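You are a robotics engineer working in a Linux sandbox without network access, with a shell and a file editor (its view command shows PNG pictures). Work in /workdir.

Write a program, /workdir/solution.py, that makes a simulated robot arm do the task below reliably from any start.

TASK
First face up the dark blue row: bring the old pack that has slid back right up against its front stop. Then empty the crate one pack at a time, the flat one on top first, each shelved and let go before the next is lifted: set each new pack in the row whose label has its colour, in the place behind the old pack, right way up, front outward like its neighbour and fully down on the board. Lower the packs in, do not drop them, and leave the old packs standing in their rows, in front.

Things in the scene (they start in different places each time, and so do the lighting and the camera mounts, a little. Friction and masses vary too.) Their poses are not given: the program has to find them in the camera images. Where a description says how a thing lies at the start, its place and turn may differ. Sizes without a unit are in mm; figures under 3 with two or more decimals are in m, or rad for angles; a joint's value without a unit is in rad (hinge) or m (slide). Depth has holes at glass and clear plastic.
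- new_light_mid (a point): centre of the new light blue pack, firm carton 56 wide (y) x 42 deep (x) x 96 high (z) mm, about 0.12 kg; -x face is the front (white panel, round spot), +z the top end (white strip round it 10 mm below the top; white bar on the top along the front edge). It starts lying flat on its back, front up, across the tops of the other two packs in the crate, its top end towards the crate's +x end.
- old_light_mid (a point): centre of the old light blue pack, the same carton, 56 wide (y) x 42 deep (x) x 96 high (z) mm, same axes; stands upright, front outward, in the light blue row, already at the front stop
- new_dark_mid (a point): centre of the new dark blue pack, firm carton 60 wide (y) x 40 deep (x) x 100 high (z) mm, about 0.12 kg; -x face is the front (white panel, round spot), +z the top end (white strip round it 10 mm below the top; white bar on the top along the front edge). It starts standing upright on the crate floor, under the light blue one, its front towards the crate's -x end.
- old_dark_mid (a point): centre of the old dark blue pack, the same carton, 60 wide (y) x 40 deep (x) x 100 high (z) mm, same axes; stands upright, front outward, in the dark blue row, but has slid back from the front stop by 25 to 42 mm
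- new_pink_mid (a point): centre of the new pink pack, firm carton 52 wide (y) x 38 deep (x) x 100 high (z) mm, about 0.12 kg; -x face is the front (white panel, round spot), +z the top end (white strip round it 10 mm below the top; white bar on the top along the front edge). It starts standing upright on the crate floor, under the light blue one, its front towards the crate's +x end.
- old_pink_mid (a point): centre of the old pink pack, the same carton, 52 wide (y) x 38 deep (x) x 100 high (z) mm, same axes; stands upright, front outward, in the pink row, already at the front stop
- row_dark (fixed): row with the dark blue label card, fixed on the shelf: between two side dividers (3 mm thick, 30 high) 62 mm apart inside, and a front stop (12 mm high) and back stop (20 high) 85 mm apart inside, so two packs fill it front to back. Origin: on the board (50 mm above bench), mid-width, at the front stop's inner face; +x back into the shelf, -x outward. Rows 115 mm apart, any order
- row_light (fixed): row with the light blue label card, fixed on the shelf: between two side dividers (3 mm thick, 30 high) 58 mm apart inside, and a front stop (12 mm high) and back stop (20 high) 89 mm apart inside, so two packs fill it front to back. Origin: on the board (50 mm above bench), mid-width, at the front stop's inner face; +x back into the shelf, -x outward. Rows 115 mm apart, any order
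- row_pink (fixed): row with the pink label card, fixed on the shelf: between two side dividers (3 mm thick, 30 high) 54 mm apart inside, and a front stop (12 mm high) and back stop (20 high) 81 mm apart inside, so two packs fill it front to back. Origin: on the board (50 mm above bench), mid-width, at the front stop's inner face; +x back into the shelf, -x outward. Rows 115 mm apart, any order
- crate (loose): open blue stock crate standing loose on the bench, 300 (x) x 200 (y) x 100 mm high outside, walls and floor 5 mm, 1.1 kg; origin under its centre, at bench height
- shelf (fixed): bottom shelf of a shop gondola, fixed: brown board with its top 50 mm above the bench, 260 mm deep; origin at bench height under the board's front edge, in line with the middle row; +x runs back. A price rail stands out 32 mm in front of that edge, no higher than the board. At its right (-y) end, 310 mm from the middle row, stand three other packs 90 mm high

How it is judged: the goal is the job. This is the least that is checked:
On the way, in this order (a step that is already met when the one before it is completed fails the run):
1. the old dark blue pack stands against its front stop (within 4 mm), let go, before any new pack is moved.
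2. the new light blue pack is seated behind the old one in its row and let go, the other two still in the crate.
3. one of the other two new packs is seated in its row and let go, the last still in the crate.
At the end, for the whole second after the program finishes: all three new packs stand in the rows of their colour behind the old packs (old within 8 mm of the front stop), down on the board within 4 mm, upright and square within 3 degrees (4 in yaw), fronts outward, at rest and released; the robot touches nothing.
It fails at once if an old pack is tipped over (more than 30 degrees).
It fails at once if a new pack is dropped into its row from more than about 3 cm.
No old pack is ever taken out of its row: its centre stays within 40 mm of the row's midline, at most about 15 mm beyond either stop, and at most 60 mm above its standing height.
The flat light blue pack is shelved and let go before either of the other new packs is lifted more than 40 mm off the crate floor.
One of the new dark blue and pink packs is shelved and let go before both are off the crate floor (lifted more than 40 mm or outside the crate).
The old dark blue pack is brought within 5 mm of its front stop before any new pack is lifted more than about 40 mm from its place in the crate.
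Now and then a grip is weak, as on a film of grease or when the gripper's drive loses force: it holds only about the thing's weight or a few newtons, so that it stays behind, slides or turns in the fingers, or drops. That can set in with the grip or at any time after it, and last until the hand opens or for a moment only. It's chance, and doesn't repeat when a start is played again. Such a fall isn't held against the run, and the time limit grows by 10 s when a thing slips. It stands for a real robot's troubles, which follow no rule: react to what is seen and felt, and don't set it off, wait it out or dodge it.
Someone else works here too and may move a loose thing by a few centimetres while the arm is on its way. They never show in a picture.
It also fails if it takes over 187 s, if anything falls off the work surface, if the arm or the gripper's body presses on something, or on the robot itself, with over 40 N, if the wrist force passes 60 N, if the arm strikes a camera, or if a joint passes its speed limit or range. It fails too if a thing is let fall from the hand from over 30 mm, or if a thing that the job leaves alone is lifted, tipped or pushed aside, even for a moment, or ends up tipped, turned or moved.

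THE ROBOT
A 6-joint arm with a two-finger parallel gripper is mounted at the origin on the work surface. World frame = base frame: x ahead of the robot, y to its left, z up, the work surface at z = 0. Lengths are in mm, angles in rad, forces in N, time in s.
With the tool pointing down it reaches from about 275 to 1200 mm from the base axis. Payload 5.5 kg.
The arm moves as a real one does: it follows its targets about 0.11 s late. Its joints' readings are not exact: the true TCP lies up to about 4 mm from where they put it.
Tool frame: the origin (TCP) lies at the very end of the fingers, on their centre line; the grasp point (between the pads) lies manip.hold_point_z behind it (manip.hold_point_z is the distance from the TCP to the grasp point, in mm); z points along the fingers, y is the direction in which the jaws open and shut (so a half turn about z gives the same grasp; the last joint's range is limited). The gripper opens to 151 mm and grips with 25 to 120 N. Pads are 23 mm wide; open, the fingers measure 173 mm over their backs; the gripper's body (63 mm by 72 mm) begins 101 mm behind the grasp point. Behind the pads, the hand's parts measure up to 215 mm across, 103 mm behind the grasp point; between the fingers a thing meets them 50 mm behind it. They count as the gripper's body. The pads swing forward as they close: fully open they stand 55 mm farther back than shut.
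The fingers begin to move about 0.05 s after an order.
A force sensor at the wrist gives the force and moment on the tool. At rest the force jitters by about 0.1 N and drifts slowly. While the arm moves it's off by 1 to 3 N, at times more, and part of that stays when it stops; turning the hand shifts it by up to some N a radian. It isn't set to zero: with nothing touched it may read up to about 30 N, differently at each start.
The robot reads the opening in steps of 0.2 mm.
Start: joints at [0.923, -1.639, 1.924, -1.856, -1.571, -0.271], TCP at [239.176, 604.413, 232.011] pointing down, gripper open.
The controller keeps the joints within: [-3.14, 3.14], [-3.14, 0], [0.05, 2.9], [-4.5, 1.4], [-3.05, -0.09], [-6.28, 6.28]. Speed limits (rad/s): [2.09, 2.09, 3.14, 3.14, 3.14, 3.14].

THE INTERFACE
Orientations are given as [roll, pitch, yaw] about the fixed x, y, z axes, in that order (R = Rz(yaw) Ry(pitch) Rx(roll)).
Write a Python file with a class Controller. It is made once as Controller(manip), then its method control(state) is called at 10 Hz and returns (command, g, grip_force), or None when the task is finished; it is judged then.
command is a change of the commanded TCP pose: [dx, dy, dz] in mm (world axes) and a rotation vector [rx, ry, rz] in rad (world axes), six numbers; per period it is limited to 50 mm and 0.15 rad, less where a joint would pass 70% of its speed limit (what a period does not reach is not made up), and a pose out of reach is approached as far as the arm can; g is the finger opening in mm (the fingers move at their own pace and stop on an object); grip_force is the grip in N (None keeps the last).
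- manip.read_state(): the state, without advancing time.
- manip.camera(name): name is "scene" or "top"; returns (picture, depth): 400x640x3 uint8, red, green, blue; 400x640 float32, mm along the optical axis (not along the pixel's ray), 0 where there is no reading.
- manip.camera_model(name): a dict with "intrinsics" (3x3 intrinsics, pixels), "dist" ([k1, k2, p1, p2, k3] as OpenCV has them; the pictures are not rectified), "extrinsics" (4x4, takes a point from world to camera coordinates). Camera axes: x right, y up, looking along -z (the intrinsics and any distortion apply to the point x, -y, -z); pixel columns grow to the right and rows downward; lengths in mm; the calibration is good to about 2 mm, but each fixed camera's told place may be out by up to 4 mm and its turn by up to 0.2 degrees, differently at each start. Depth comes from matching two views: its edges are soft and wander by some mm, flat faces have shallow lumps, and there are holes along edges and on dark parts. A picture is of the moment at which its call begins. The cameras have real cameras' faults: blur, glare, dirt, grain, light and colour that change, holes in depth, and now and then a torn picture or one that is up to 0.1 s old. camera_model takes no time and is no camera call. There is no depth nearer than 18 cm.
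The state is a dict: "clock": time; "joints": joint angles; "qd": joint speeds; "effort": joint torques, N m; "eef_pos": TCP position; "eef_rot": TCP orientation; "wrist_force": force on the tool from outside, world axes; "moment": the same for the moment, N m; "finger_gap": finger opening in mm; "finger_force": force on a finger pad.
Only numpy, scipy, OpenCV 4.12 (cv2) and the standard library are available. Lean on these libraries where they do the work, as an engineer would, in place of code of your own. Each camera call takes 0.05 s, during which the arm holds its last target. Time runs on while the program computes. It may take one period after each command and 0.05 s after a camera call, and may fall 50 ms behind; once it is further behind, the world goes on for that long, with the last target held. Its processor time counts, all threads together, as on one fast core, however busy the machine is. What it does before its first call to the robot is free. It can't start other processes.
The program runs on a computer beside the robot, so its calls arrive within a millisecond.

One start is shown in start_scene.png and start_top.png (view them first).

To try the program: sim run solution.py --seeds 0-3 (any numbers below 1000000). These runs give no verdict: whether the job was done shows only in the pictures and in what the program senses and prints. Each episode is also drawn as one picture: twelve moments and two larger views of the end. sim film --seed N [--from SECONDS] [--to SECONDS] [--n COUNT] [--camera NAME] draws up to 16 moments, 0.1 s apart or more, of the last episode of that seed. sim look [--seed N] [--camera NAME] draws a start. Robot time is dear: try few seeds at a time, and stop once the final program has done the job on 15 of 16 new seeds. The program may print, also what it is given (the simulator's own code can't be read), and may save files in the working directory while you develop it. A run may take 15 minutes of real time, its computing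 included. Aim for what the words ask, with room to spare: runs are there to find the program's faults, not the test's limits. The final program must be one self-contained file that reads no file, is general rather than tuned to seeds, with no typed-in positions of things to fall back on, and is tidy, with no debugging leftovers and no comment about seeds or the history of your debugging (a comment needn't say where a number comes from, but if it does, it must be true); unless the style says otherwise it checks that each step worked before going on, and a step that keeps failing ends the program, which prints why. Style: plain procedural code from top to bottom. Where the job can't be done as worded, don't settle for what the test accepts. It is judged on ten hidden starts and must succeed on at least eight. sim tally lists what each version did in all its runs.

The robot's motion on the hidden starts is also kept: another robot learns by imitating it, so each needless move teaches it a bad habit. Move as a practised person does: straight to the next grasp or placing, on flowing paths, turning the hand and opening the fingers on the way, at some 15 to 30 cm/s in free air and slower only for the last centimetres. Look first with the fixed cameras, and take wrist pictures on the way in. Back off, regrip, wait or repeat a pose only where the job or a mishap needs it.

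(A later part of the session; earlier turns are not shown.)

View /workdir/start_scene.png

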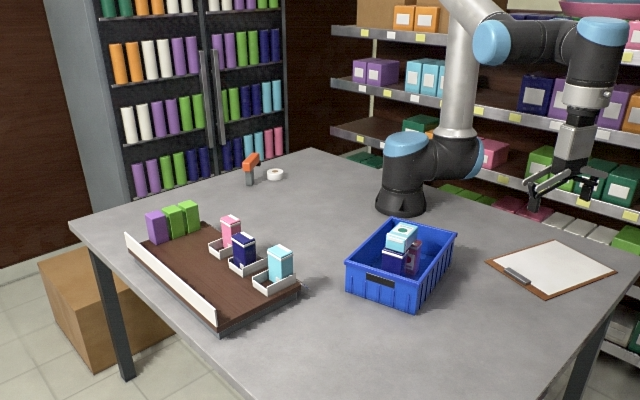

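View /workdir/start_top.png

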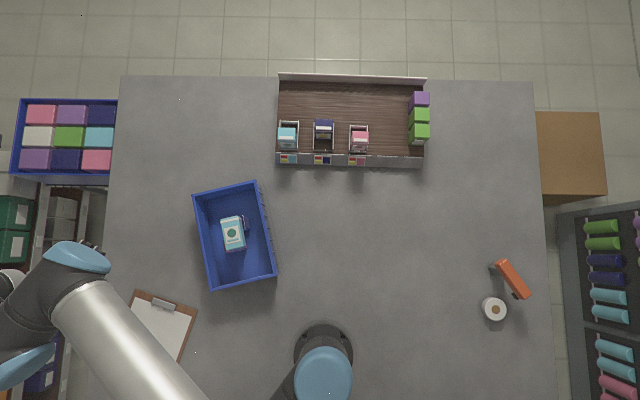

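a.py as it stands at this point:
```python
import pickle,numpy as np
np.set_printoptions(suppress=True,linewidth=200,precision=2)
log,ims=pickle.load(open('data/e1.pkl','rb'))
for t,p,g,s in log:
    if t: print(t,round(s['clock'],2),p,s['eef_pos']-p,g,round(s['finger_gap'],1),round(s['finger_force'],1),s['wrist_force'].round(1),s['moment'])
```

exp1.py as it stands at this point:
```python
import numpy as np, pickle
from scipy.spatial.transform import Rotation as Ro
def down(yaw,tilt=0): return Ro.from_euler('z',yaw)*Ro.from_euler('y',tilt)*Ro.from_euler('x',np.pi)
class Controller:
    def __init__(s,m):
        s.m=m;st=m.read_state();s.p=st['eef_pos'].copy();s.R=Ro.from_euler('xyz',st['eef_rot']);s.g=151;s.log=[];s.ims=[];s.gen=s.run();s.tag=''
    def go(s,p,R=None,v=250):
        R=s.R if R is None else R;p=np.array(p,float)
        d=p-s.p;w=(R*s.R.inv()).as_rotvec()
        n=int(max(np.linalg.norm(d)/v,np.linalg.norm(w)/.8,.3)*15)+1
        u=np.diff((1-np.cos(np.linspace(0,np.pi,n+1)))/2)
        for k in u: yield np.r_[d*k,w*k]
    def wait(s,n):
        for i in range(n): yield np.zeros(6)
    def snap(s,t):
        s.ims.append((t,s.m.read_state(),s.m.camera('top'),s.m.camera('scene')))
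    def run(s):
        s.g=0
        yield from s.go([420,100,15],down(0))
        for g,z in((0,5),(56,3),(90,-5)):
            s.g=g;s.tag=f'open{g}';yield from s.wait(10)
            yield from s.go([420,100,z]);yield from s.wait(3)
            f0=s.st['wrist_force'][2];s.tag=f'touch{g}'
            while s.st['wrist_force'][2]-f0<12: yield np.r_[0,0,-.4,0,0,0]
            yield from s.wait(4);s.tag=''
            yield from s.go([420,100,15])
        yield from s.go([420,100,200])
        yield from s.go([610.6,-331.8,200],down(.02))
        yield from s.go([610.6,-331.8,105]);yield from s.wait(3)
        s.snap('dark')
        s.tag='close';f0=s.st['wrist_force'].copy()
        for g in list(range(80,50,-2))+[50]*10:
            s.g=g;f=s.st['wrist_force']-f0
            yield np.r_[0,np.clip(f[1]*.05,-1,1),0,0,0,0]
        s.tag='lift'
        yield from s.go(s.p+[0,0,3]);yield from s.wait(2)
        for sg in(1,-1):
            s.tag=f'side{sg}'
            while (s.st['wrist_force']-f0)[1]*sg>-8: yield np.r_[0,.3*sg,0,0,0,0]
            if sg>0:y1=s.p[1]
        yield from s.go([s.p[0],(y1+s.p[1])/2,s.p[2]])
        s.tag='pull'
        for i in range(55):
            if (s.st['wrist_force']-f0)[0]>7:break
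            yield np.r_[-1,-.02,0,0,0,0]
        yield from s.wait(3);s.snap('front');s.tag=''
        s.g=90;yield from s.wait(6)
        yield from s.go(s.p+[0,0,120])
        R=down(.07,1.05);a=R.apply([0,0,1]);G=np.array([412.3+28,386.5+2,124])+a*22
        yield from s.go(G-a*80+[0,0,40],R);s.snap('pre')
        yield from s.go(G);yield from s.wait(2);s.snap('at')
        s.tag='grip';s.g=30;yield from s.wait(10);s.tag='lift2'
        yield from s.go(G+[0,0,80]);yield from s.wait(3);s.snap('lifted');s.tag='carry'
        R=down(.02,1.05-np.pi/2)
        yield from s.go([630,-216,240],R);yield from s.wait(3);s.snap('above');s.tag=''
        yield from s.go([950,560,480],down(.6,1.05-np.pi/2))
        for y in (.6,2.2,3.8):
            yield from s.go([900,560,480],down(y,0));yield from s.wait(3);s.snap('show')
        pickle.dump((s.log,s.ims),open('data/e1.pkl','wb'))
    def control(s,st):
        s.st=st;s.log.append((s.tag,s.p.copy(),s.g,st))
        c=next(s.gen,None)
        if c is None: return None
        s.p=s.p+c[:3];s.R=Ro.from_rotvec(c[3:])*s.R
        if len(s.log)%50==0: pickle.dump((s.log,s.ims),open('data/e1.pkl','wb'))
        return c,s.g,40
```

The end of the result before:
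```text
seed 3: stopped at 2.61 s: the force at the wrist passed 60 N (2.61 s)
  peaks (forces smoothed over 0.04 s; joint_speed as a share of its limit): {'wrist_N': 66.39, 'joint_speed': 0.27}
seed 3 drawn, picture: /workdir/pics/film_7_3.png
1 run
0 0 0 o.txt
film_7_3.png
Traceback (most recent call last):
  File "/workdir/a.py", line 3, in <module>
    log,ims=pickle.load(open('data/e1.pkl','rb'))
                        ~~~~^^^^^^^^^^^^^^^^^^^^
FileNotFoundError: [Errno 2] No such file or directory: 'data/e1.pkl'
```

```bash
cd /workdir; sed -i 's/yield from s.go(\[420,100,15\],down(0))/yield from s.go([420,100,240],down(0));yield from s.go([420,100,15])/' exp1.py; sim run exp1.py --seeds 3; python3 a.py > o.txt; wc o.txt; head -c 29000 o.txt; ls pics
```

```text
seed 3: ran (62.7 s)
  peaks (forces smoothed over 0.04 s; joint_speed as a share of its limit): {'wrist_N': 52.92, 'joint_speed': 0.43}
seed 3 drawn, picture: /workdir/pics/film_8_3.png
1 run
  293  5978 30093 o.txt
open0 4.8 [420. 100.  15.] [-0.25  0.02  0.76] 0 0.0 0.0 [ 2.1 -0.7 -0.8] [-0.01 -0.02 -0.  ]
open0 4.9 [420. 100.  15.] [-0.11 -0.01  0.06] 0 0.0 0.0 [ 1.9 -0.6  0.2] [-0.   -0.02 -0.  ]
open0 5.0 [420. 100.  15.] [ 0. -0. -0.] 0 0.0 0.0 [ 1.9 -0.6 -0. ] [-0.   -0.02 -0.01]
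open0 5.1 [420. 100.  15.] [ 0.04 -0.04  0.02] 0 0.0 0.0 [ 2.2 -0.6  0.3] [-0.01 -0.01 -0.  ]
open0 5.2 [420. 100.  15.] [ 0.02 -0.03 -0.  ] 0 -0.0 0.0 [ 2.1 -0.7  0.1] [-0.01 -0.02 -0.01]
open0 5.3 [420. 100.  15.] [ 0.06 -0.05  0.03] 0 0.0 0.0 [ 1.9 -0.7  0.1] [-0.01 -0.01 -0.  ]
open0 5.4 [420. 100.  15.] [ 0.03 -0.03 -0.01] 0 -0.0 0.0 [ 2.1 -0.6  0.3] [ 0.   -0.01 -0.01]
open0 5.5 [420. 100.  15.] [ 0.01 -0.02 -0.  ] 0 0.0 0.0 [ 2.  -0.6  0. ] [-0.   -0.02 -0.01]
open0 5.6 [420. 100.  15.] [ 0.04 -0.03  0.02] 0 -0.0 0.0 [ 2.  -0.8  0.2] [-0.   -0.02 -0.  ]
open0 5.7 [420. 100.  15.] [ 0.02 -0.01  0.  ] 0 -0.0 0.0 [ 2.  -0.6  0.1] [-0.   -0.02 -0.  ]
open0 5.8 [420.   100.    14.05] [ 0.07 -0.03  0.83] 0 0.0 0.0 [ 2.2 -0.6  0.2] [-0.   -0.02  0.  ]
open0 5.9 [420.   100.    11.55] [ 0.1  -0.04  2.32] 0 0.0 0.0 [ 1.7 -0.4  0.4] [-0.01 -0.02  0.01]
open0 6.0 [420.   100.     8.45] [ 0.13 -0.03  3.18] 0 0.0 0.0 [ 1.6 -0.6  0.1] [ 0.   -0.02 -0.  ]
open0 6.1 [420.   100.     5.95] [0.  0.  2.8] 0 0.0 0.0 [ 2.3 -0.9  0.1] [ 0.   -0.02  0.  ]
open0 6.2 [420. 100.   5.] [ 0.01 -0.    1.46] 0 0.0 0.0 [ 2.2 -1.   0.3] [-0.01 -0.01  0.01]
open0 6.3 [420. 100.   5.] [-0.09  0.    0.24] 0 0.0 0.0 [ 2.2 -0.9  0.3] [-0.01 -0.02  0.01]
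open0 6.4 [420. 100.   5.] [ 0.01 -0.02  0.04] 0 0.0 0.0 [ 2.4 -0.7  0.3] [-0.01 -0.02 -0.  ]
open0 6.5 [420. 100.   5.] [-0.01 -0.03 -0.01] 0 0.0 0.0 [ 2.3 -0.5  0.3] [-0.01 -0.02 -0.  ]
touch0 6.6 [420.  100.    4.6] [ 0.04 -0.01  0.34] 0 0.0 0.0 [ 2.2 -0.6  0.7] [-0.01 -0.02  0.  ]
touch0 6.7 [420.  100.    4.2] [ 0.06 -0.03  0.46] 0 0.0 0.0 [ 2.1 -0.6  0.6] [-0.01 -0.02 -0.01]
touch0 6.8 [420.  100.    3.8] [ 0.03 -0.02  0.43] 0 0.0 0.0 [ 2.2 -1.   0.3] [-0.01 -0.02 -0.01]
touch0 6.9 [420.  100.    3.4] [ 0.02 -0.01  0.42] 0 0.0 0.0 [ 2.2 -0.8  0.1] [ 0.   -0.02 -0.  ]
touch0 7.0 [420. 100.   3.] [-0.01  0.    0.41] 0 0.0 0.0 [ 2.3 -0.8  0.3] [-0.01 -0.02 -0.  ]
touch0 7.1 [420.  100.    2.6] [ 0.02 -0.04  0.42] 0 0.0 0.0 [ 2.1 -0.7  0.3] [-0.01 -0.02 -0.  ]
touch0 7.2 [420.  100.    2.2] [ 0.03 -0.02  0.44] 0 0.0 0.0 [ 2.1 -0.7  0.3] [-0.01 -0.02 -0.01]
touch0 7.3 [420.  100.    1.8] [ 0.02 -0.02  0.44] 0 0.0 0.0 [ 2.2 -0.8  0.1] [-0.01 -0.02 -0.01]
touch0 7.4 [420.  100.    1.4] [ 0.01 -0.01  0.44] 0 -0.0 0.0 [ 2.1 -0.8 -0. ] [ 0.   -0.02 -0.  ]
touch0 7.5 [420. 100.   1.] [ 0.05 -0.03  0.45] 0 0.0 0.0 [ 2.3 -0.8  0.1] [-0.01 -0.01 -0.  ]
touch0 7.6 [420.  100.    0.6] [ 0.04 -0.04  0.44] 0 0.0 0.0 [ 2.1 -0.9  0.3] [-0.01 -0.02 -0.  ]
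touch0 7.7 [420.  100.    0.2] [ 0.02 -0.    0.44] 0 0.0 0.0 [ 2.1 -0.9  0.2] [-0.01 -0.02  0.  ]
touch0 7.8 [420.  100.   -0.2] [ 0.04 -0.04  0.45] 0 0.0 0.0 [ 2.1 -1.1  0.1] [-0.   -0.02  0.01]
touch0 7.9 [420.  100.   -0.6] [ 0.02 -0.03  0.43] 0 0.0 0.0 [ 2.  -0.7  0.4] [-0.01 -0.02 -0.  ]
touch0 8.0 [420. 100.  -1.] [ 0.06 -0.04  0.49] 0 0.0 7.0 [-4.9 -0.2 14.4] [0.17 2.85 0.  ]
touch0 8.1 [420. 100.  -1.] [ 0.13 -0.07  0.47] 0 0.0 14.1 [-12.5   0.5  28.1] [0.51 5.95 0.01]
touch0 8.2 [420. 100.  -1.] [ 0.09 -0.08  0.43] 0 0.0 14.5 [-13.3   0.6  29.1] [0.51 6.28 0.  ]
touch0 8.3 [420. 100.  -1.] [ 0.11 -0.08  0.45] 0 0.0 14.5 [-13.5   0.5  29.2] [0.49 6.28 0.01]
touch0 8.4 [420. 100.  -1.] [ 0.11 -0.07  0.44] 0 0.0 14.5 [-13.4   0.5  29.1] [0.49 6.27 0.01]
open56 9.0 [420. 100.  15.] [ 0.15 -0.05 -0.4 ] 56 6.5 0.0 [ 2.7 -0.9  0.1] [-0.02 -0.01 -0.  ]
open56 9.1 [420. 100.  15.] [ 0.18 -0.06  0.03] 56 22.2 0.0 [ 2.4 -0.6  0. ] [-0.01 -0.02 -0.  ]
open56 9.2 [420. 100.  15.] [ 0.04 -0.04  0.02] 56 38.2 0.0 [ 2.2 -0.8 -0.3] [-0.01 -0.01 -0.01]
open56 9.3 [420. 100.  15.] [ 0.03 -0.    0.01] 56 54.3 0.0 [ 2.1 -0.6  0.2] [-0.01 -0.01 -0.  ]
open56 9.4 [420. 100.  15.] [ 0.06 -0.03  0.03] 56 55.9 0.0 [ 2.1 -0.8  0. ] [-0.   -0.02 -0.01]
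open56 9.5 [420. 100.  15.] [ 0.03 -0.01  0.01] 56 55.9 0.0 [ 2.2 -0.8 -0. ] [-0.01 -0.   -0.01]
open56 9.6 [420. 100.  15.] [ 0.04 -0.02  0.02] 56 55.9 0.0 [ 2.  -0.8  0. ] [ 0.   -0.01 -0.01]
open56 9.7 [420. 100.  15.] [ 0.03 -0.02 -0.  ] 56 55.9 0.0 [ 1.8 -0.8 -0.1] [-0.   -0.02 -0.  ]
open56 9.8 [420. 100.  15.] [ 0.01 -0.01 -0.01] 56 55.9 0.0 [ 2.2 -0.8 -0.1] [-0.01 -0.02  0.  ]
open56 9.9 [420. 100.  15.] [ 0.07 -0.03  0.04] 56 55.9 0.0 [ 2.1 -0.7  0.1] [-0.01 -0.01 -0.  ]
open56 10.0 [420.   100.    13.85] [ 0.07 -0.03  0.97] 56 55.9 0.0 [ 2.1 -0.8 -0.1] [-0.   -0.02 -0.  ]
open56 10.1 [420.   100.    10.85] [ 0.12 -0.01  2.78] 56 55.9 0.0 [ 2.6 -0.5  0.2] [-0.01 -0.02 -0.01]
open56 10.2 [420.   100.     7.15] [ 0.15 -0.02  3.81] 56 55.9 0.0 [ 1.9 -0.8  0.5] [-0.   -0.02 -0.01]
open56 10.3 [420.   100.     4.15] [ 0.   -0.01  3.36] 56 55.9 0.0 [ 1.9 -1.2  0.4] [-0.01 -0.02 -0.  ]
open56 10.4 [420. 100.   3.] [-0.04 -0.    1.69] 56 55.9 0.0 [ 2.  -0.5 -0.4] [-0. -0. -0.]
open56 10.5 [420. 100.   3.] [-0.06  0.01  0.32] 56 55.9 0.0 [ 1.8 -0.7  0.4] [-0.01 -0.02 -0.  ]
open56 10.6 [420. 100.   3.] [-0.04 -0.04  0.01] 56 55.9 0.0 [ 2.1 -0.5  0.2] [-0.   -0.01 -0.01]
open56 10.7 [420. 100.   3.] [ 0.04 -0.02  0.  ] 56 55.9 0.0 [ 2.1 -0.7  0.4] [-0.01 -0.01 -0.01]
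touch56 10.8 [420.  100.    2.6] [ 0.02 -0.    0.33] 56 55.9 0.0 [ 2.  -0.5  0.4] [-0.01 -0.01  0.  ]
touch56 10.9 [420.  100.    2.2] [ 0.04 -0.01  0.44] 56 55.9 0.0 [ 2.  -0.9  0. ] [-0.01 -0.02 -0.  ]
touch56 11.0 [420.  100.    1.8] [ 0.01 -0.    0.41] 56 55.9 0.0 [ 2.4 -0.7  0.2] [-0.01 -0.02  0.  ]
touch56 11.1 [420.  100.    1.4] [ 0.01 -0.01  0.41] 56 55.9 0.0 [ 2.3 -0.7  0.3] [-0.   -0.03 -0.  ]
touch56 11.2 [420. 100.   1.] [ 0.03 -0.02  0.44] 56 55.9 0.0 [ 2.2 -0.5  0.3] [-0.01 -0.01 -0.01]
touch56 11.3 [420.  100.    0.6] [ 0.05 -0.02  0.46] 56 55.9 0.0 [ 2.1 -0.9 -0.2] [-0.   -0.01 -0.  ]
touch56 11.4 [420.  100.    0.2] [ 0.02 -0.02  0.43] 56 55.9 0.0 [ 2.2 -0.6 -0. ] [-0.01 -0.01  0.  ]
touch56 11.5 [420.  100.   -0.2] [ 0.02 -0.01  0.42] 56 55.9 0.0 [ 2.  -0.5 -0.1] [-0.01 -0.02 -0.01]
touch56 11.6 [420.  100.   -0.6] [ 0.03 -0.02  0.44] 56 55.9 0.0 [ 2.  -0.9 -0.1] [-0.01 -0.02 -0.01]
touch56 11.7 [420. 100.  -1.] [-0.01 -0.01  0.41] 56 55.9 0.0 [ 2.1 -0.8  0.1] [-0.01 -0.01 -0.  ]
touch56 11.8 [420.  100.   -1.4] [ 0.03 -0.02  0.44] 56 55.9 0.0 [ 1.9 -0.6 -0. ] [-0.02 -0.01 -0.01]
touch56 11.9 [420.  100.   -1.8] [ 0.05 -0.03  0.46] 56 55.9 0.0 [ 2.1 -0.8 -0. ] [-0.01 -0.01 -0.  ]
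touch56 12.0 [420.  100.   -2.2] [-0.   -0.01  0.42] 56 55.9 0.0 [ 2.4 -0.5  0.1] [-0.01 -0.02 -0.  ]
touch56 12.1 [420.  100.   -2.6] [ 0.02 -0.02  0.43] 56 55.9 0.0 [ 2.  -0.9  0.3] [-0.01 -0.01 -0.01]
touch56 12.2 [420. 100.  -3.] [ 0.02 -0.03  0.42] 56 55.9 0.0 [ 1.9 -0.8  0. ] [-0.01 -0.02  0.  ]
touch56 12.3 [420.  100.   -3.4] [ 0.02 -0.01  0.42] 56 55.9 0.0 [ 2.  -0.7  0.2] [ 0.   -0.02 -0.  ]
touch56 12.4 [420.  100.   -3.8] [ 0.01 -0.03  0.43] 56 55.9 0.0 [ 2.3 -0.9  0.4] [-0.01 -0.03 -0.  ]
touch56 12.5 [420.  100.   -4.2] [ 0.04 -0.02  0.46] 56 55.9 0.0 [ 2.2 -0.8  0.3] [-0.01 -0.01  0.  ]
touch56 12.6 [420.  100.   -4.6] [-0.   -0.03  0.42] 56 55.9 0.0 [ 2.2 -0.6  0.3] [ 0.   -0.02 -0.  ]
touch56 12.7 [420. 100.  -5.] [ 0.02 -0.01  0.43] 56 55.9 0.0 [ 2.  -0.7  0. ] [-0.01 -0.02 -0.01]
touch56 12.8 [420.  100.   -5.4] [ 0.02 -0.03  0.43] 56 55.9 0.0 [ 2.1 -0.7  0.1] [-0.01 -0.02 -0.  ]
touch56 12.9 [420.  100.   -5.8] [ 0.05 -0.04  0.45] 56 55.9 0.0 [ 2.2 -0.5  0. ] [-0.01 -0.01  0.  ]
touch56 13.0 [420.  100.   -6.2] [ 0.1  -0.08  0.52] 56 55.9 5.8 [-3.3  0.1 11.5] [-0.09  2.2  -0.17]
touch56 13.1 [420.  100.   -6.6] [ 0.13 -0.15  0.77] 56 55.9 15.8 [-14.2   1.9  31.8] [ 0.23  6.43 -0.37]
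touch56 13.2 [420.  100.   -6.6] [ 0.2  -0.17  0.73] 56 56.2 22.9 [-22.2   2.7  45.9] [ 0.55  9.57 -0.38]
touch56 13.3 [420.  100.   -6.6] [ 0.25 -0.18  0.75] 56 56.2 23.3 [-22.8   2.6  46.8] [ 0.55  9.87 -0.39]
touch56 13.4 [420.  100.   -6.6] [ 0.19 -0.13  0.7 ] 56 56.2 23.3 [-22.8   2.5  46.7] [ 0.55  9.88 -0.39]
touch56 13.5 [420.  100.   -6.6] [ 0.22 -0.15  0.71] 56 56.2 23.2 [-22.8   2.5  46.4] [ 0.54  9.86 -0.39]
open90 14.1 [420. 100.  15.] [ 0.19 -0.04 -0.54] 90 62.4 0.0 [ 1.7 -0.5  0.5] [-0.   -0.01  0.  ]
open90 14.2 [420. 100.  15.] [ 0.14 -0.02 -0.02] 90 78.4 0.0 [ 2.  -0.5 -0.1] [-0.   -0.01 -0.  ]
open90 14.3 [420. 100.  15.] [ 0.09 -0.04  0.03] 90 89.9 0.0 [ 2.2 -0.7 -0. ] [-0.   -0.02 -0.  ]
open90 14.4 [420. 100.  15.] [ 0.02 -0.02  0.01] 90 90.1 0.0 [ 2.2 -0.8 -0.3] [-0.   -0.02  0.  ]
open90 14.5 [420. 100.  15.] [ 0.   -0.01 -0.02] 90 90.1 0.0 [ 2.2 -0.6 -0.2] [-0.   -0.01 -0.01]
open90 14.6 [420. 100.  15.] [ 0.05 -0.01  0.02] 90 90.1 0.0 [ 1.9 -0.6 -0.2] [-0.   -0.01 -0.  ]
open90 14.7 [420. 100.  15.] [ 0.04 -0.03  0.02] 90 90.1 0.0 [ 2.1 -0.6  0. ] [-0.   -0.02  0.  ]
open90 14.8 [420. 100.  15.] [ 0.05 -0.01  0.04] 90 90.1 0.0 [ 2.2 -0.6 -0.1] [-0.01 -0.01 -0.  ]
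open90 14.9 [420. 100.  15.] [ 0.03  0.   -0.  ] 90 90.1 0.0 [ 1.9 -0.8 -0.3] [-0.01 -0.01  0.01]
open90 15.0 [420. 100.  15.] [ 0.03 -0.02  0.01] 90 90.1 0.0 [ 2.  -0.6 -0.1] [-0.02 -0.01 -0.  ]
open90 15.1 [420.   100.    13.09] [ 0.09 -0.03  1.6 ] 90 90.1 0.0 [ 2.1 -0.9  0.5] [-0.01 -0.02 -0.  ]
open90 15.2 [420.   100.     8.09] [ 0.16 -0.05  4.59] 90 90.1 0.0 [ 2.3 -0.8  1. ] [-0.01 -0.02 -0.  ]
open90 15.3 [420.   100.     1.91] [ 0.18 -0.06  6.32] 90 90.1 0.0 [ 2.  -1.2  0.4] [-0.01 -0.02 -0.01]
open90 15.4 [420.   100.    -3.09] [ 0.08 -0.01  5.67] 90 90.1 0.0 [ 2.3 -0.3 -0.4] [-0.01 -0.01 -0.  ]
open90 15.5 [420. 100.  -5.] [-0.08 -0.    2.82] 90 90.1 0.0 [ 2.5 -0.4 -0.3] [-0.   -0.01 -0.01]
open90 15.6 [420. 100.  -5.] [-0.11  0.03  0.55] 90 90.1 0.0 [ 2.2 -0.3 -0.5] [-0.   -0.02  0.  ]
open90 15.7 [420. 100.  -5.] [-0.05 -0.01  0.03] 90 90.1 0.0 [ 2.6 -0.7  0.3] [-0.01 -0.02 -0.  ]
open90 15.8 [420. 100.  -5.] [ 0.01 -0.03  0.  ] 90 90.1 0.0 [ 2.4 -0.7  0.3] [-0.01 -0.02  0.  ]
touch90 15.9 [420.  100.   -5.4] [ 0.05 -0.05  0.36] 90 90.1 0.0 [ 2.1 -0.6  0.4] [-0.01 -0.02  0.  ]
touch90 16.0 [420.  100.   -5.8] [ 0.03 -0.02  0.42] 90 90.1 0.0 [ 2.6 -0.8  0.3] [-0.01 -0.03  0.  ]
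touch90 16.1 [420.  100.   -6.2] [0.03 0.01 0.43] 90 90.1 0.0 [ 2.4 -0.6 -0. ] [-0.01 -0.02 -0.01]
touch90 16.2 [420.  100.   -6.6] [-0.    0.01  0.42] 90 90.1 0.0 [ 2.3 -0.8  0.3] [-0.01 -0.02 -0.  ]
touch90 16.3 [420. 100.  -7.] [-0.01 -0.01  0.4 ] 90 90.1 0.0 [ 2.4 -0.9  0.6] [-0.01 -0.01 -0.  ]
touch90 16.4 [420.  100.   -7.4] [ 0.02 -0.02  0.44] 90 90.1 0.0 [ 1.9 -1.   0.3] [-0.01 -0.02 -0.  ]
touch90 16.5 [420.  100.   -7.8] [0.01 0.   0.44] 90 90.1 0.0 [ 2.1 -0.8  0.3] [-0.01 -0.02 -0.  ]
touch90 16.6 [420.  100.   -8.2] [ 0.03 -0.01  0.44] 90 90.1 0.0 [ 1.9 -0.5 -0. ] [-0.   -0.02 -0.01]
touch90 16.7 [420.  100.   -8.6] [ 0.07 -0.02  0.47] 90 90.1 0.0 [ 2.  -0.8  0.5] [-0.01 -0.02 -0.01]
touch90 16.8 [420. 100.  -9.] [ 0.03 -0.03  0.44] 90 90.1 0.0 [ 2.2 -0.7 -0.2] [-0.01 -0.02 -0.01]
touch90 16.9 [420.  100.   -9.4] [ 0.03 -0.04  0.45] 90 90.1 0.0 [ 2.1 -0.6  0.1] [-0.01 -0.01 -0.  ]
touch90 17.0 [420.  100.   -9.8] [ 0.05 -0.03  0.45] 90 90.1 0.0 [ 2.  -0.6  0.4] [-0.01 -0.02  0.  ]
touch90 17.1 [420.  100.  -10.2] [-0.   -0.02  0.42] 90 90.1 0.0 [ 2.2 -0.6  0.2] [-0.01 -0.01  0.  ]
touch90 17.2 [420.  100.  -10.6] [ 0.   -0.01  0.42] 90 90.1 0.0 [ 2.4 -0.3  0.3] [-0.   -0.02  0.  ]
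touch90 17.3 [420. 100. -11.] [ 0.01 -0.02  0.44] 90 90.1 0.0 [ 2.4 -0.7  0.3] [-0.01 -0.03  0.  ]
touch90 17.4 [420.  100.  -11.4] [-0.01 -0.    0.42] 90 90.1 0.0 [ 1.9 -0.6 -0.1] [ 0.   -0.02 -0.  ]
touch90 17.5 [420.  100.  -11.8] [ 0.07 -0.03  0.47] 90 90.1 0.0 [ 2.1 -0.6  0.2] [-0.   -0.01  0.01]
touch90 17.6 [420.  100.  -12.2] [ 0.   -0.02  0.42] 90 90.1 0.0 [ 2.3 -0.5  0.2] [-0.01 -0.02 -0.  ]
touch90 17.7 [420.  100.  -12.6] [ 0.01 -0.02  0.42] 90 90.1 0.0 [ 2.5 -0.5  0.2] [-0.   -0.03  0.  ]
touch90 17.8 [420. 100. -13.] [ 0.02 -0.02  0.43] 90 90.1 0.0 [ 2.2 -0.5  0.4] [ 0.   -0.03 -0.01]
touch90 17.9 [420.  100.  -13.4] [ 0.03 -0.01  0.43] 90 90.1 0.0 [ 2.1 -0.8  0.2] [-0.01 -0.02  0.  ]
touch90 18.0 [420.  100.  -13.8] [ 0.02 -0.03  0.44] 90 90.1 0.0 [ 2.5 -0.6  0.2] [-0.   -0.02 -0.  ]
touch90 18.1 [420.  100.  -14.2] [0.03 0.01 0.44] 90 90.1 0.0 [ 2.  -0.7  0.2] [-0.01 -0.02  0.  ]
touch90 18.2 [420.  100.  -14.6] [ 0.02 -0.01  0.43] 90 90.1 0.0 [ 2.4 -0.9  0.4] [-0.01 -0.02 -0.01]
touch90 18.3 [420. 100. -15.] [ 0.08 -0.04  0.47] 90 90.1 2.4 [ 1.  -0.2  4.8] [-0.12  0.61 -0.08]
touch90 18.4 [420.  100.  -15.4] [ 0.14 -0.13  0.68] 90 90.1 12.4 [-10.    2.3  25. ] [ 0.05  4.78 -0.61]
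touch90 18.5 [420.  100.  -15.4] [ 0.2  -0.16  0.59] 90 90.1 19.2 [-17.5   4.1  38.6] [ 0.24  7.7  -0.83]
touch90 18.6 [420.  100.  -15.4] [ 0.22 -0.16  0.61] 90 90.1 19.7 [-18.3   4.   39.6] [ 0.25  8.02 -0.84]
touch90 18.7 [420.  100.  -15.4] [ 0.22 -0.15  0.6 ] 90 90.1 19.7 [-18.3   4.   39.5] [ 0.24  8.01 -0.84]
touch90 18.8 [420.  100.  -15.4] [ 0.2  -0.14  0.6 ] 90 90.1 19.6 [-18.4   4.   39.6] [ 0.23  8.01 -0.84]
close 24.5 [ 610.6 -331.8  105. ] [ 0.02 -0.01  0.04] 80 83.7 0.0 [ 2.  -0.4 -0. ] [-0.   -0.02  0.  ]
close 24.6 [ 610.6 -331.8  105. ] [ 0.02 -0.03 -0.01] 78 78.2 0.0 [ 2.1 -0.6  0.2] [-0.   -0.02  0.01]
close 24.7 [ 610.6 -331.8  105. ] [-0.   -0.02 -0.01] 76 76.0 0.0 [ 2.2 -0.5  0.2] [-0.   -0.01  0.  ]
close 24.8 [ 610.6 -331.8  105. ] [ 0.03 -0.05  0.02] 74 74.1 0.0 [ 2.  -0.6  0.2] [ 0.   -0.03 -0.  ]
close 24.9 [ 610.6  -331.81  105.  ] [ 0.03 -0.04  0.02] 72 72.2 0.0 [ 2.  -0.4  0.2] [ 0.   -0.01  0.  ]
close 25.0 [ 610.6  -331.81  105.  ] [-0.    0.01 -0.02] 70 70.0 0.0 [ 2.  -0.6  0.2] [-0.   -0.02  0.  ]
close 25.1 [ 610.6  -331.82  105.  ] [0.03 0.01 0.01] 68 68.1 0.0 [ 2.  -0.5  0.3] [ 0.   -0.02 -0.  ]
close 25.2 [ 610.6  -331.81  105.  ] [ 0.01 -0.01 -0.03] 66 66.0 0.0 [ 1.9 -0.5  0.2] [-0.   -0.01 -0.  ]
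close 25.3 [ 610.6  -331.81  105.  ] [ 0.01 -0.02 -0.01] 64 64.1 0.0 [ 1.9 -0.4  0.2] [ 0.   -0.02 -0.  ]
close 25.4 [ 610.6  -331.81  105.  ] [ 0.04 -0.06  0.05] 62 62.1 0.1 [ 2.  -0.4  0.2] [-0.02 -0.04 -0.  ]
close 25.5 [ 610.6  -331.81  105.  ] [ 0.11 -0.21  0.14] 60 60.0 1.2 [ 1.9 -2.3  0.6] [-0.51  0.   -0.01]
close 25.6 [ 610.6 -331.9  105. ] [ 0.28 -0.25  0.36] 58 59.3 42.7 [ 2.3 -1.3  2.1] [-0.09 -0.06 -0.01]
close 25.7 [ 610.6  -331.94  105.  ] [ 0.3  -0.21  0.41] 56 59.3 42.8 [ 2.2 -1.   3.7] [-0.02 -0.05 -0.01]
close 25.8 [ 610.6  -331.96  105.  ] [ 0.28 -0.2   0.36] 54 59.3 42.8 [ 2.3 -0.6  3.9] [ 0.12 -0.03 -0.  ]
close 25.9 [ 610.6  -331.97  105.  ] [ 0.27 -0.2   0.35] 52 59.3 42.8 [ 2.2 -0.5  4.1] [ 0.17 -0.03 -0.01]
close 26.0 [ 610.6  -331.97  105.  ] [ 0.29 -0.22  0.37] 50 59.3 42.8 [ 2.2 -0.4  4.1] [ 0.18 -0.02 -0.01]
close 26.1 [ 610.6  -331.97  105.  ] [ 0.3  -0.25  0.41] 50 59.3 42.8 [ 2.3 -0.4  3.8] [ 0.19 -0.03 -0.01]
close 26.2 [ 610.6  -331.96  105.  ] [ 0.3  -0.23  0.35] 50 59.3 42.8 [ 2.1 -0.5  4.2] [ 0.17 -0.03 -0.01]
close 26.3 [ 610.6  -331.96  105.  ] [ 0.28 -0.23  0.37] 50 59.3 42.8 [ 2.2 -0.4  3.9] [ 0.18 -0.03 -0.01]
close 26.4 [ 610.6  -331.96  105.  ] [ 0.3  -0.24  0.39] 50 59.3 42.8 [ 2.2 -0.4  4.1] [ 0.17 -0.03 -0.01]
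close 26.5 [ 610.6  -331.95  105.  ] [ 0.33 -0.23  0.41] 50 59.3 42.8 [ 2.3 -0.4  4.1] [ 0.17 -0.03 -0.01]
close 26.6 [ 610.6  -331.95  105.  ] [ 0.32 -0.25  0.42] 50 59.3 42.8 [ 2.2 -0.4  4.1] [ 0.17 -0.04 -0.01]
close 26.7 [ 610.6  -331.95  105.  ] [ 0.32 -0.23  0.39] 50 59.3 42.8 [ 2.  -0.3  4. ] [ 0.16 -0.05 -0.01]
close 26.8 [ 610.6  -331.94  105.  ] [ 0.26 -0.23  0.34] 50 59.3 42.8 [ 2.4 -0.6  3.9] [ 0.16 -0.06 -0.01]
close 26.9 [ 610.6  -331.94  105.  ] [ 0.29 -0.26  0.39] 50 59.3 42.8 [ 2.  -0.5  3.8] [ 0.15 -0.05 -0.01]
lift 27.0 [ 610.6  -331.94  105.29] [ 0.27 -0.16  0.11] 50 59.3 42.8 [ 2.7 -1.1  2.3] [-0.08 -0.21  0.  ]
lift 27.1 [ 610.6  -331.94  106.04] [ 0.12 -0.12 -0.56] 50 59.3 42.5 [ 2.3 -1.9 -1.6] [-0.61 -0.12 -0.03]
lift 27.2 [ 610.6  -331.94  106.96] [-0.03 -0.11 -0.97] 50 59.3 42.5 [ 1.9 -2.4 -1.9] [-0.67 -0.03 -0.03]
lift 27.3 [ 610.6  -331.94  107.71] [-0.05 -0.11 -0.89] 50 59.3 42.5 [ 1.8 -1.8 -1.7] [-0.52 -0.02 -0.03]
lift 27.4 [ 610.6  -331.94  108.  ] [-0.01 -0.08 -0.48] 50 59.3 42.5 [ 2.4 -1.8 -1.5] [-0.54 -0.03 -0.03]
lift 27.5 [ 610.6  -331.94  108.  ] [-0.03 -0.12 -0.15] 50 59.3 42.5 [ 2.1 -1.9 -1.9] [-0.6  -0.03 -0.02]
lift 27.6 [ 610.6  -331.94  108.  ] [-0.01 -0.09 -0.07] 50 59.3 42.5 [ 2.1 -2.3 -1.8] [-0.63 -0.04 -0.03]
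side1 27.7 [ 610.6  -331.64  108.  ] [ 0.02 -0.35 -0.02] 50 59.3 42.5 [ 2.2 -2.8 -1.8] [-0.85 -0.07 -0.03]
side1 27.8 [ 610.6  -331.34  108.  ] [-0.01 -0.54 -0.  ] 50 59.3 42.6 [ 2.2 -3.9 -1.9] [-1.43 -0.08 -0.05]
side1 27.9 [ 610.6  -331.04  108.  ] [ 0.04 -0.8   0.09] 50 59.3 42.7 [ 2.2 -5.7 -2.7] [-2.18 -0.06 -0.07]
side1 28.0 [ 610.6  -330.74  108.  ] [-0.01 -0.98  0.14] 50 59.3 42.8 [ 2.3 -7.7 -2.8] [-2.97 -0.03 -0.07]
side1 28.1 [ 610.6  -330.44  108.  ] [ 0.05 -1.22  0.26] 50 59.3 42.8 [ 2.  -9.5 -3. ] [-3.74 -0.01 -0.09]
side-1 28.2 [ 610.6  -330.74  108.  ] [ 0.05 -0.86  0.31] 50 59.3 42.9 [ 2.1 -9.9 -3.3] [-4.    0.01 -0.08]
side-1 28.3 [ 610.6  -331.04  108.  ] [ 0.01 -0.73  0.29] 50 59.3 43.0 [ 1.4 -8.5 -2. ] [-3.35  0.2  -0.06]
side-1 28.4 [ 610.6  -331.34  108.  ] [ 0.03 -0.55  0.31] 50 59.3 43.2 [ 1.3 -6.7 -0.5] [-2.47  0.37 -0.04]
side-1 28.5 [ 610.6  -331.64  108.  ] [ 0.04 -0.31  0.23] 50 59.3 43.3 [ 1.9 -4.8 -0.6] [-1.71  0.17 -0.04]
side-1 28.6 [ 610.6  -331.94  108.  ] [ 0.04 -0.09  0.16] 50 59.3 43.4 [ 2.2 -3.2 -0.6] [-1.01  0.   -0.04]
side-1 28.7 [ 610.6  -332.24  108.  ] [0.03 0.13 0.07] 50 59.3 43.5 [ 2.2 -1.4 -1.1] [-0.37 -0.06 -0.02]
side-1 28.8 [ 610.6  -332.54  108.  ] [-0.06  0.37 -0.1 ] 50 59.3 43.5 [ 2.1 -0.7 -1.1] [ 0.   -0.02 -0.  ]
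side-1 28.9 [ 610.6  -332.84  108.  ] [-0.06  0.4  -0.12] 50 59.3 43.5 [ 2.4 -0.6 -1.2] [-0.   -0.01 -0.  ]
side-1 29.0 [ 610.6  -333.14  108.  ] [-0.08  0.37 -0.13] 50 59.3 43.5 [ 2.4 -0.6 -1.3] [-0.   -0.02 -0.01]
side-1 29.1 [ 610.6  -333.44  108.  ] [-0.07  0.4  -0.11] 50 59.3 43.5 [ 2.3 -0.6 -1.1] [ 0.   -0.02 -0.  ]
side-1 29.2 [ 610.6  -333.74  108.  ] [-0.04  0.4  -0.12] 50 59.3 43.5 [ 2.1 -0.6 -1.3] [ 0.   -0.02 -0.  ]
side-1 29.3 [ 610.6  -334.04  108.  ] [-0.07  0.41 -0.13] 50 59.3 43.5 [ 2.3 -0.5 -0.9] [ 0.   -0.02  0.01]
side-1 29.4 [ 610.6  -334.34  108.  ] [-0.07  0.39 -0.13] 50 59.3 43.5 [ 2.2 -0.4 -0.8] [ 0.   -0.02  0.  ]
side-1 29.5 [ 610.6  -334.64  108.  ] [-0.05  0.49 -0.14] 50 59.3 43.6 [ 2.2  1.1 -0.7] [ 0.69 -0.02 -0.03]
side-1 29.6 [ 610.6  -334.94  108.  ] [-0.06  0.73 -0.26] 50 59.3 43.7 [ 2.4  2.9 -0.4] [ 1.48 -0.03 -0.05]
side-1 29.7 [ 610.6  -335.24  108.  ] [-0.08  0.93 -0.32] 50 59.3 43.8 [ 2.7  4.7 -0.1] [ 2.26 -0.04 -0.07]
side-1 29.8 [ 610.6  -335.54  108.  ] [-0.08  1.18 -0.37] 50 59.3 43.9 [2.3 6.6 0.7] [ 3.04 -0.05 -0.1 ]
side-1 29.9 [ 610.6  -335.84  108.  ] [-0.15  1.36 -0.47] 50 59.3 44.0 [2.6 8.4 0.9] [ 3.83 -0.05 -0.12]
side-1 30.0 [ 610.6  -335.59  108.  ] [-0.14  1.1  -0.52] 50 59.3 44.1 [2.6 8.9 1.4] [ 4.12 -0.08 -0.13]
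side-1 30.1 [ 610.6  -334.91  108.  ] [-0.13  0.56 -0.54] 50 59.3 44.0 [ 3.   6.7 -0.8] [ 3.1  -0.26 -0.09]
side-1 30.2 [ 610.6  -334.08  108.  ] [-0.19 -0.12 -0.51] 50 59.3 43.8 [ 2.4  2.1 -1.7] [ 1.26 -0.08 -0.05]
side-1 30.3 [ 610.6 -333.4  108. ] [-0.14 -0.59 -0.24] 50 59.3 43.9 [ 2.2 -0.9 -0.9] [-0.03 -0.02 -0.  ]
side-1 30.4 [ 610.6  -333.14  108.  ] [-0.07 -0.29 -0.12] 50 59.3 43.9 [ 2.2 -0.7 -0.8] [ 0.   -0.02 -0.01]
pull 30.5 [ 609.6  -333.16  108.  ] [ 0.75 -0.04 -0.16] 50 59.3 43.9 [ 2.4 -0.7 -1.4] [-0.01 -0.04  0.  ]
pull 30.6 [ 608.6  -333.18  108.  ] [ 0.98  0.08 -0.14] 50 59.3 43.9 [ 2.2 -0.9 -0.9] [ 0.   -0.02  0.  ]
pull 30.7 [ 607.6 -333.2  108. ] [ 1.03  0.09 -0.12] 50 59.3 43.9 [ 2.4 -0.6 -0.9] [ 0.   -0.02 -0.  ]
pull 30.8 [ 606.6  -333.22  108.  ] [ 1.02  0.05 -0.1 ] 50 59.3 43.9 [ 2.3 -0.4 -1. ] [ 0.   -0.01 -0.  ]
pull 30.9 [ 605.6  -333.24  108.  ] [ 1.01  0.05 -0.1 ] 50 59.3 43.9 [ 2.4 -0.6 -0.9] [-0.   -0.01 -0.01]
pull 31.0 [ 604.6  -333.26  108.  ] [ 0.99  0.06 -0.14] 50 59.3 43.9 [ 2.6 -0.6 -1. ] [-0.   -0.02  0.  ]
pull 31.1 [ 603.6  -333.28  108.  ] [ 1.01  0.07 -0.13] 50 59.3 43.9 [ 2.4 -0.8 -1.2] [-0.   -0.02  0.  ]
pull 31.2 [ 602.6 -333.3  108. ] [ 1.03  0.07 -0.14] 50 59.3 43.9 [ 2.4 -0.4 -0.8] [-0.01 -0.02 -0.  ]
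pull 31.3 [ 601.6  -333.32  108.  ] [ 1.02  0.1  -0.13] 50 59.3 43.9 [ 2.5 -0.6 -1. ] [-0.   -0.01  0.  ]
pull 31.4 [ 600.6  -333.34  108.  ] [ 1.03  0.09 -0.09] 50 59.3 43.9 [ 2.3 -0.4 -1. ] [-0.01 -0.01  0.  ]
pull 31.5 [ 599.6  -333.36  108.  ] [ 1.03  0.09 -0.13] 50 59.3 43.9 [ 2.4 -0.3 -1. ] [ 0.   -0.03 -0.01]
pull 31.6 [ 598.6  -333.38  108.  ] [ 1.01  0.11 -0.16] 50 59.3 43.9 [ 2.3 -0.7 -0.8] [ 0.   -0.01  0.  ]
pull 31.7 [ 597.6 -333.4  108. ] [ 1.02  0.08 -0.13] 50 59.3 43.9 [ 2.4 -0.6 -1.1] [-0.01 -0.02  0.  ]
pull 31.8 [ 596.6  -333.42  108.  ] [ 1.01  0.08 -0.13] 50 59.3 43.9 [ 2.3 -0.7 -1.1] [-0.01 -0.02 -0.  ]
pull 31.9 [ 595.6  -333.44  108.  ] [ 1.02  0.08 -0.14] 50 59.3 43.9 [ 2.5 -0.5 -1.3] [-0.   -0.03 -0.  ]
pull 32.0 [ 594.6  -333.46  108.  ] [ 1.03  0.07 -0.1 ] 50 59.3 43.9 [ 2.5 -0.6 -1.2] [-0.01 -0.02 -0.  ]
pull 32.1 [ 593.6  -333.48  108.  ] [ 1.03  0.07 -0.1 ] 50 59.3 43.9 [ 2.2 -0.8 -1.2] [ 0.   -0.01 -0.  ]
pull 32.2 [ 592.6 -333.5  108. ] [ 1.05  0.1  -0.11] 50 59.3 43.9 [ 2.1 -0.5 -1.3] [ 0.01 -0.01  0.01]
pull 32.3 [ 591.6  -333.52  108.  ] [ 1.02  0.03 -0.08] 50 59.3 43.9 [ 2.2 -0.5 -1. ] [-0.   -0.01  0.  ]
pull 32.4 [ 590.6  -333.54  108.  ] [ 1.04  0.09 -0.1 ] 50 59.3 43.9 [ 2.1 -0.9 -1.1] [-0.   -0.02  0.  ]
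pull 32.5 [ 589.6  -333.56  108.  ] [ 1.03  0.07 -0.11] 50 59.3 43.9 [ 2.3 -0.9 -1.3] [ 0.   -0.01 -0.01]
pull 32.6 [ 588.6  -333.58  108.  ] [ 1.04  0.07 -0.11] 50 59.3 43.9 [ 2.4 -1.1 -1. ] [-0.   -0.02 -0.01]
pull 32.7 [ 587.6 -333.6  108. ] [ 1.04  0.11 -0.11] 50 59.3 43.9 [ 2.5 -0.8 -0.8] [-0.   -0.02  0.  ]
pull 32.8 [ 586.6  -333.62  108.  ] [ 1.02  0.08 -0.13] 50 59.3 43.9 [ 2.1 -0.8 -0.8] [-0.   -0.01 -0.  ]
pull 32.9 [ 585.6  -333.64  108.  ] [ 1.02  0.08 -0.13] 50 59.3 43.9 [ 2.6 -1.  -0.9] [-0.01 -0.02 -0.  ]
pull 33.0 [ 584.6  -333.66  108.  ] [ 1.03  0.09 -0.11] 50 59.3 43.9 [ 2.3 -0.8 -0.9] [ 0.   -0.02  0.  ]
pull 33.1 [ 583.6  -333.68  108.  ] [ 1.01  0.08 -0.12] 50 59.3 43.9 [ 2.4 -0.6 -0.8] [ 0.   -0.02  0.  ]
pull 33.2 [ 582.6 -333.7  108. ] [ 1.    0.07 -0.11] 50 59.3 43.9 [ 2.2 -0.6 -1.2] [-0.   -0.01 -0.01]
pull 33.3 [ 581.6  -333.72  108.  ] [ 1.04  0.06 -0.08] 50 59.3 43.9 [ 2.5 -0.5 -1. ] [ 0.01 -0.02  0.  ]
pull 33.4 [ 580.6  -333.74  108.  ] [ 1.02  0.08 -0.1 ] 50 59.3 43.9 [ 2.4 -1.  -1.1] [ 0.   -0.02 -0.  ]
pull 33.5 [ 579.6  -333.76  108.  ] [ 1.01  0.09 -0.12] 50 59.3 43.9 [ 2.1 -1.  -0.8] [-0.   -0.01 -0.  ]
pull 33.6 [ 578.6  -333.78  108.  ] [ 1.    0.06 -0.12] 50 59.3 43.9 [ 2.3 -0.8 -1.2] [-0.   -0.01 -0.01]
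pull 33.7 [ 577.6 -333.8  108. ] [ 1.01  0.08 -0.13] 50 59.3 43.9 [ 2.4 -0.4 -1.1] [-0.01 -0.01 -0.  ]
pull 33.8 [ 576.6  -333.82  108.  ] [ 1.04  0.08 -0.1 ] 50 59.3 43.9 [ 2.5 -0.6 -1.2] [-0.   -0.02  0.  ]
pull 33.9 [ 575.6  -333.84  108.  ] [ 1.06  0.06 -0.1 ] 50 59.3 43.9 [ 2.3 -0.5 -1.1] [-0.   -0.01 -0.01]
pull 34.0 [ 574.6  -333.86  108.  ] [ 1.02  0.08 -0.08] 50 59.3 43.9 [ 2.5 -0.8 -0.9] [ 0.   -0.02 -0.  ]
pull 34.1 [ 573.6  -333.88  108.  ] [ 1.1   0.07 -0.09] 50 59.3 43.9 [ 4.4 -0.5 -1.4] [ 0.06 -0.87 -0.05]
pull 34.2 [ 572.6 -333.9  108. ] [1.51 0.05 0.08] 50 59.3 43.8 [ 8.8 -0.3 -2.3] [ 0.15 -2.81 -0.13]
pull 34.3 [ 571.6  -333.92  108.  ] [1.91 0.06 0.25] 50 59.3 43.8 [10.8  0.2 -1.3] [ 0.42 -3.68 -0.17]
pull 34.4 [ 571.6  -333.92  108.  ] [ 1.23 -0.01  0.41] 50 59.3 43.8 [11.4  0.8 -1.3] [ 0.61 -4.15 -0.2 ]
pull 34.5 [ 571.6  -333.92  108.  ] [1.06 0.02 0.44] 50 59.3 43.9 [11.5  0.6 -1. ] [ 0.6  -4.11 -0.2 ]
pull 34.6 [ 571.6  -333.92  108.  ] [ 1.04 -0.01  0.45] 50 59.3 43.9 [11.8  0.9 -1.1] [ 0.6  -4.15 -0.2 ]
grip 41.7 [421.26 387.17 113.05] [-0.01  0.    0.01] 30 83.7 0.0 [ 1.7 -0.8 -0.5] [ 0.2  -2.79 -0.  ]
grip 41.8 [421.26 387.17 113.05] [ 0.01 -0.04  0.01] 30 67.6 0.0 [ 2.1 -0.7 -0.4] [ 0.19 -2.79  0.01]
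grip 41.9 [421.26 387.17 113.05] [0.01 0.   0.24] 30 55.4 41.4 [ 2.  -0.9  2. ] [ 0.09 -2.11  0.01]
grip 42.0 [421.26 387.17 113.05] [0.01 0.01 0.23] 30 55.4 41.5 [ 1.9 -0.6  3.6] [ 0.05 -1.54 -0.08]
grip 42.1 [421.26 387.17 113.05] [-0.    0.03  0.23] 30 55.4 41.5 [ 2.1 -0.5  3.8] [ 0.05 -1.54 -0.07]
grip 42.2 [421.26 387.17 113.05] [-0.02  0.02  0.21] 30 55.4 41.5 [ 2.1 -0.4  3.4] [ 0.05 -1.54 -0.08]
grip 42.3 [421.26 387.17 113.05] [ 0.01 -0.01  0.23] 30 55.4 41.5 [ 2.1 -0.4  3.5] [ 0.05 -1.54 -0.08]
grip 42.4 [421.26 387.17 113.05] [-0.02  0.01  0.22] 30 55.4 41.5 [ 1.8 -0.1  3.6] [ 0.06 -1.54 -0.08]
grip 42.5 [421.26 387.17 113.05] [-0.03  0.01  0.21] 30 55.4 41.5 [ 1.9 -0.4  3.6] [ 0.05 -1.54 -0.08]
grip 42.6 [421.26 387.17 113.05] [-0.03  0.03  0.24] 30 55.4 41.5 [ 2.  -0.5  3.4] [ 0.06 -1.54 -0.07]
lift2 42.7 [421.26 387.17 120.69] [-0.12 -0.08 -6.35] 30 55.4 41.6 [ 1.7 -0.9 -2.2] [ 0.23 -3.32  0.01]
lift2 42.8 [421.26 387.17 140.69] [ -0.23  -0.13 -18.44] 30 55.4 41.6 [ 2.6 -1.3 -3.7] [ 0.24 -3.45  0.01]
lift2 42.9 [421.26 387.17 165.41] [ -0.14  -0.09 -25.3 ] 30 55.4 41.7 [ 2.3  0.2 -2. ] [ 0.23 -3.29  0.01]
lift2 43.0 [421.26 387.17 185.41] [  0.18   0.   -22.68] 30 55.4 41.6 [ 1.2 -0.5 -1.5] [ 0.21 -3.   -0.  ]
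lift2 43.1 [421.26 387.17 193.05] [  0.41   0.11 -11.42] 30 55.4 41.6 [ 2.2 -0.3  0.3] [ 0.2  -2.76  0.  ]
lift2 43.2 [421.26 387.17 193.05] [ 0.39  0.12 -2.24] 30 55.4 41.6 [ 2.3 -0.5  0.9] [ 0.2  -2.84  0.01]
lift2 43.3 [421.26 387.17 193.05] [ 0.17  0.03 -0.26] 30 55.4 41.6 [ 2.  -0.4 -1. ] [ 0.21 -3.05  0.01]
lift2 43.4 [421.26 387.17 193.05] [ 0.08  0.01 -0.06] 30 55.4 41.6 [ 1.7 -0.9 -1.1] [ 0.21 -3.09  0.02]
carry 43.6 [421.6  386.19 193.13] [-0.19  0.72 -0.17] 30 55.4 41.6 [ 2.  -0.6 -1.3] [ 0.23 -3.11 -0.  ]
carry 43.7 [422.61 383.26 193.36] [-0.88  2.6  -0.33] 30 55.4 41.6 [ 1.6 -0.6 -1.5] [ 0.25 -3.12 -0.04]
carry 43.8 [424.3  378.4  193.74] [-1.59  4.65 -0.51] 30 55.4 41.6 [ 1.6 -0.2 -1.8] [ 0.25 -3.11 -0.05]
carry 43.9 [426.63 371.64 194.26] [-2.3   6.71 -0.7 ] 30 55.4 41.6 [ 1.7 -0.1 -1.8] [ 0.25 -3.09 -0.05]
carry 44.0 [429.62 363.03 194.93] [-3.02  8.73 -0.82] 30 55.4 41.6 [ 1.8 -0.7 -1.3] [ 0.26 -3.06 -0.05]
carry 44.1 [433.22 352.62 195.74] [-3.7  10.69 -0.98] 30 55.4 41.7 [ 1.9  0.  -1.7] [ 0.25 -3.01 -0.04]
carry 44.2 [437.42 340.48 196.69] [-4.33 12.55 -1.15] 30 55.4 41.7 [ 1.3  0.1 -2. ] [ 0.24 -2.96 -0.04]
carry 44.3 [442.2  326.68 197.76] [-4.91 14.4  -1.27] 30 55.4 41.7 [ 1.9 -0.3 -1.5] [ 0.24 -2.89 -0.04]
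carry 44.4 [447.51 311.32 198.96] [-5.51 16.08 -1.39] 30 55.4 41.7 [ 2.7  0.  -1.2] [ 0.23 -2.81 -0.04]
carry 44.5 [453.33 294.5  200.27] [-6.06 17.71 -1.53] 30 55.4 41.7 [ 2.4  0.7 -1.6] [ 0.21 -2.72 -0.03]
carry 44.6 [459.62 276.32 201.68] [-6.54 19.22 -1.63] 30 55.4 41.7 [ 2.2 -0.6 -0.8] [ 0.21 -2.62 -0.03]
carry 44.7 [466.34 256.9  203.19] [-6.98 20.6  -1.72] 30 55.4 41.7 [ 2.2 -1.  -1.9] [ 0.2  -2.5  -0.03]
carry 44.8 [473.45 236.37 204.79] [-7.4  21.83 -1.85] 30 55.4 41.7 [ 3.  -0.5 -1. ] [ 0.19 -2.36 -0.02]
carry 44.9 [480.89 214.87 206.46] [-7.76 22.95 -1.93] 30 55.4 41.7 [ 2.2 -0.4 -1.1] [ 0.17 -2.22 -0.01]
carry 45.0 [488.62 192.53 208.2 ] [-8.06 23.94 -2.02] 30 55.4 41.7 [ 2.1  0.1 -1.1] [ 0.17 -2.06 -0.01]
carry 45.1 [496.59 169.49 210.  ] [-8.27 24.73 -2.1 ] 30 55.4 41.7 [ 2.3 -1.1 -1.6] [ 0.14 -1.88 -0.01]
carry 45.2 [504.76 145.91 211.83] [-8.48 25.41 -2.14] 30 55.4 41.8 [ 2.6 -0.9 -0.7] [ 0.13 -1.7  -0.  ]
carry 45.3 [513.05 121.93 213.7 ] [-8.59 25.84 -2.21] 30 55.4 41.8 [ 2.9 -1.  -0.3] [ 0.12 -1.51 -0.01]
carry 45.4 [521.43  97.73 215.58] [-8.71 26.19 -2.2 ] 30 55.4 41.8 [ 2.5 -0.7  0.1] [ 0.1  -1.29 -0.  ]
carry 45.5 [529.83  73.44 217.47] [-8.71 26.35 -2.23] 30 55.4 41.8 [1.4 0.1 0.6] [ 0.08 -1.09  0.  ]
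carry 45.6 [538.21  49.23 219.36] [-8.68 26.38 -2.23] 30 55.4 41.8 [ 1.6 -0.3  0.2] [ 0.06 -0.87 -0.  ]
carry 45.7 [546.51  25.26 221.22] [-8.62 26.16 -2.23] 30 55.4 41.8 [ 2.1 -1.3 -0. ] [ 0.04 -0.66  0.  ]
carry 45.8 [554.67   1.68 223.06] [-8.52 25.8  -2.21] 30 55.4 41.8 [ 3.5 -0.7 -0.1] [ 0.03 -0.43  0.  ]
carry 45.9 [562.64 -21.36 224.85] [-8.33 25.26 -2.17] 30 55.4 41.8 [ 1.4 -1.3 -0. ] [ 0.01 -0.22  0.01]
carry 46.0 [570.37 -43.7  226.59] [-8.11 24.53 -2.13] 30 55.4 41.8 [ 2.1 -0.1  0.4] [-0.01  0.    0.  ]
carry 46.1 [577.82 -65.21 228.26] [-7.86 23.73 -2.1 ] 30 55.4 41.8 [ 0.8 -0.2 -1.6] [-0.02  0.21 -0.01]
carry 46.2 [584.92 -85.74 229.86] [-7.54 22.7  -2.03] 30 55.4 41.8 [ 2.4 -0.2  0.3] [-0.02  0.41 -0.01]
carry 46.3 [ 591.64 -105.15  231.37] [-7.14 21.51 -1.92] 30 55.4 41.8 [ 2.2 -0.2 -0.5] [-0.04  0.59 -0.  ]
carry 46.4 [ 597.93 -123.33  232.79] [-6.72 20.19 -1.82] 30 55.4 41.8 [ 1.7 -0.6 -0.3] [-0.05  0.77 -0.  ]
carry 46.5 [ 603.75 -140.16  234.1 ] [-6.26 18.76 -1.77] 30 55.4 41.8 [ 2.  -0.8 -0.6] [-0.06  0.94 -0.02]
carry 46.6 [ 609.07 -155.52  235.29] [-5.78 17.2  -1.64] 30 55.4 41.8 [ 2.2 -0.9 -1.1] [-0.06  1.09 -0.02]
carry 46.7 [ 613.84 -169.31  236.37] [-5.19 15.49 -1.46] 30 film_7_3.png
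film_8_3.png
```

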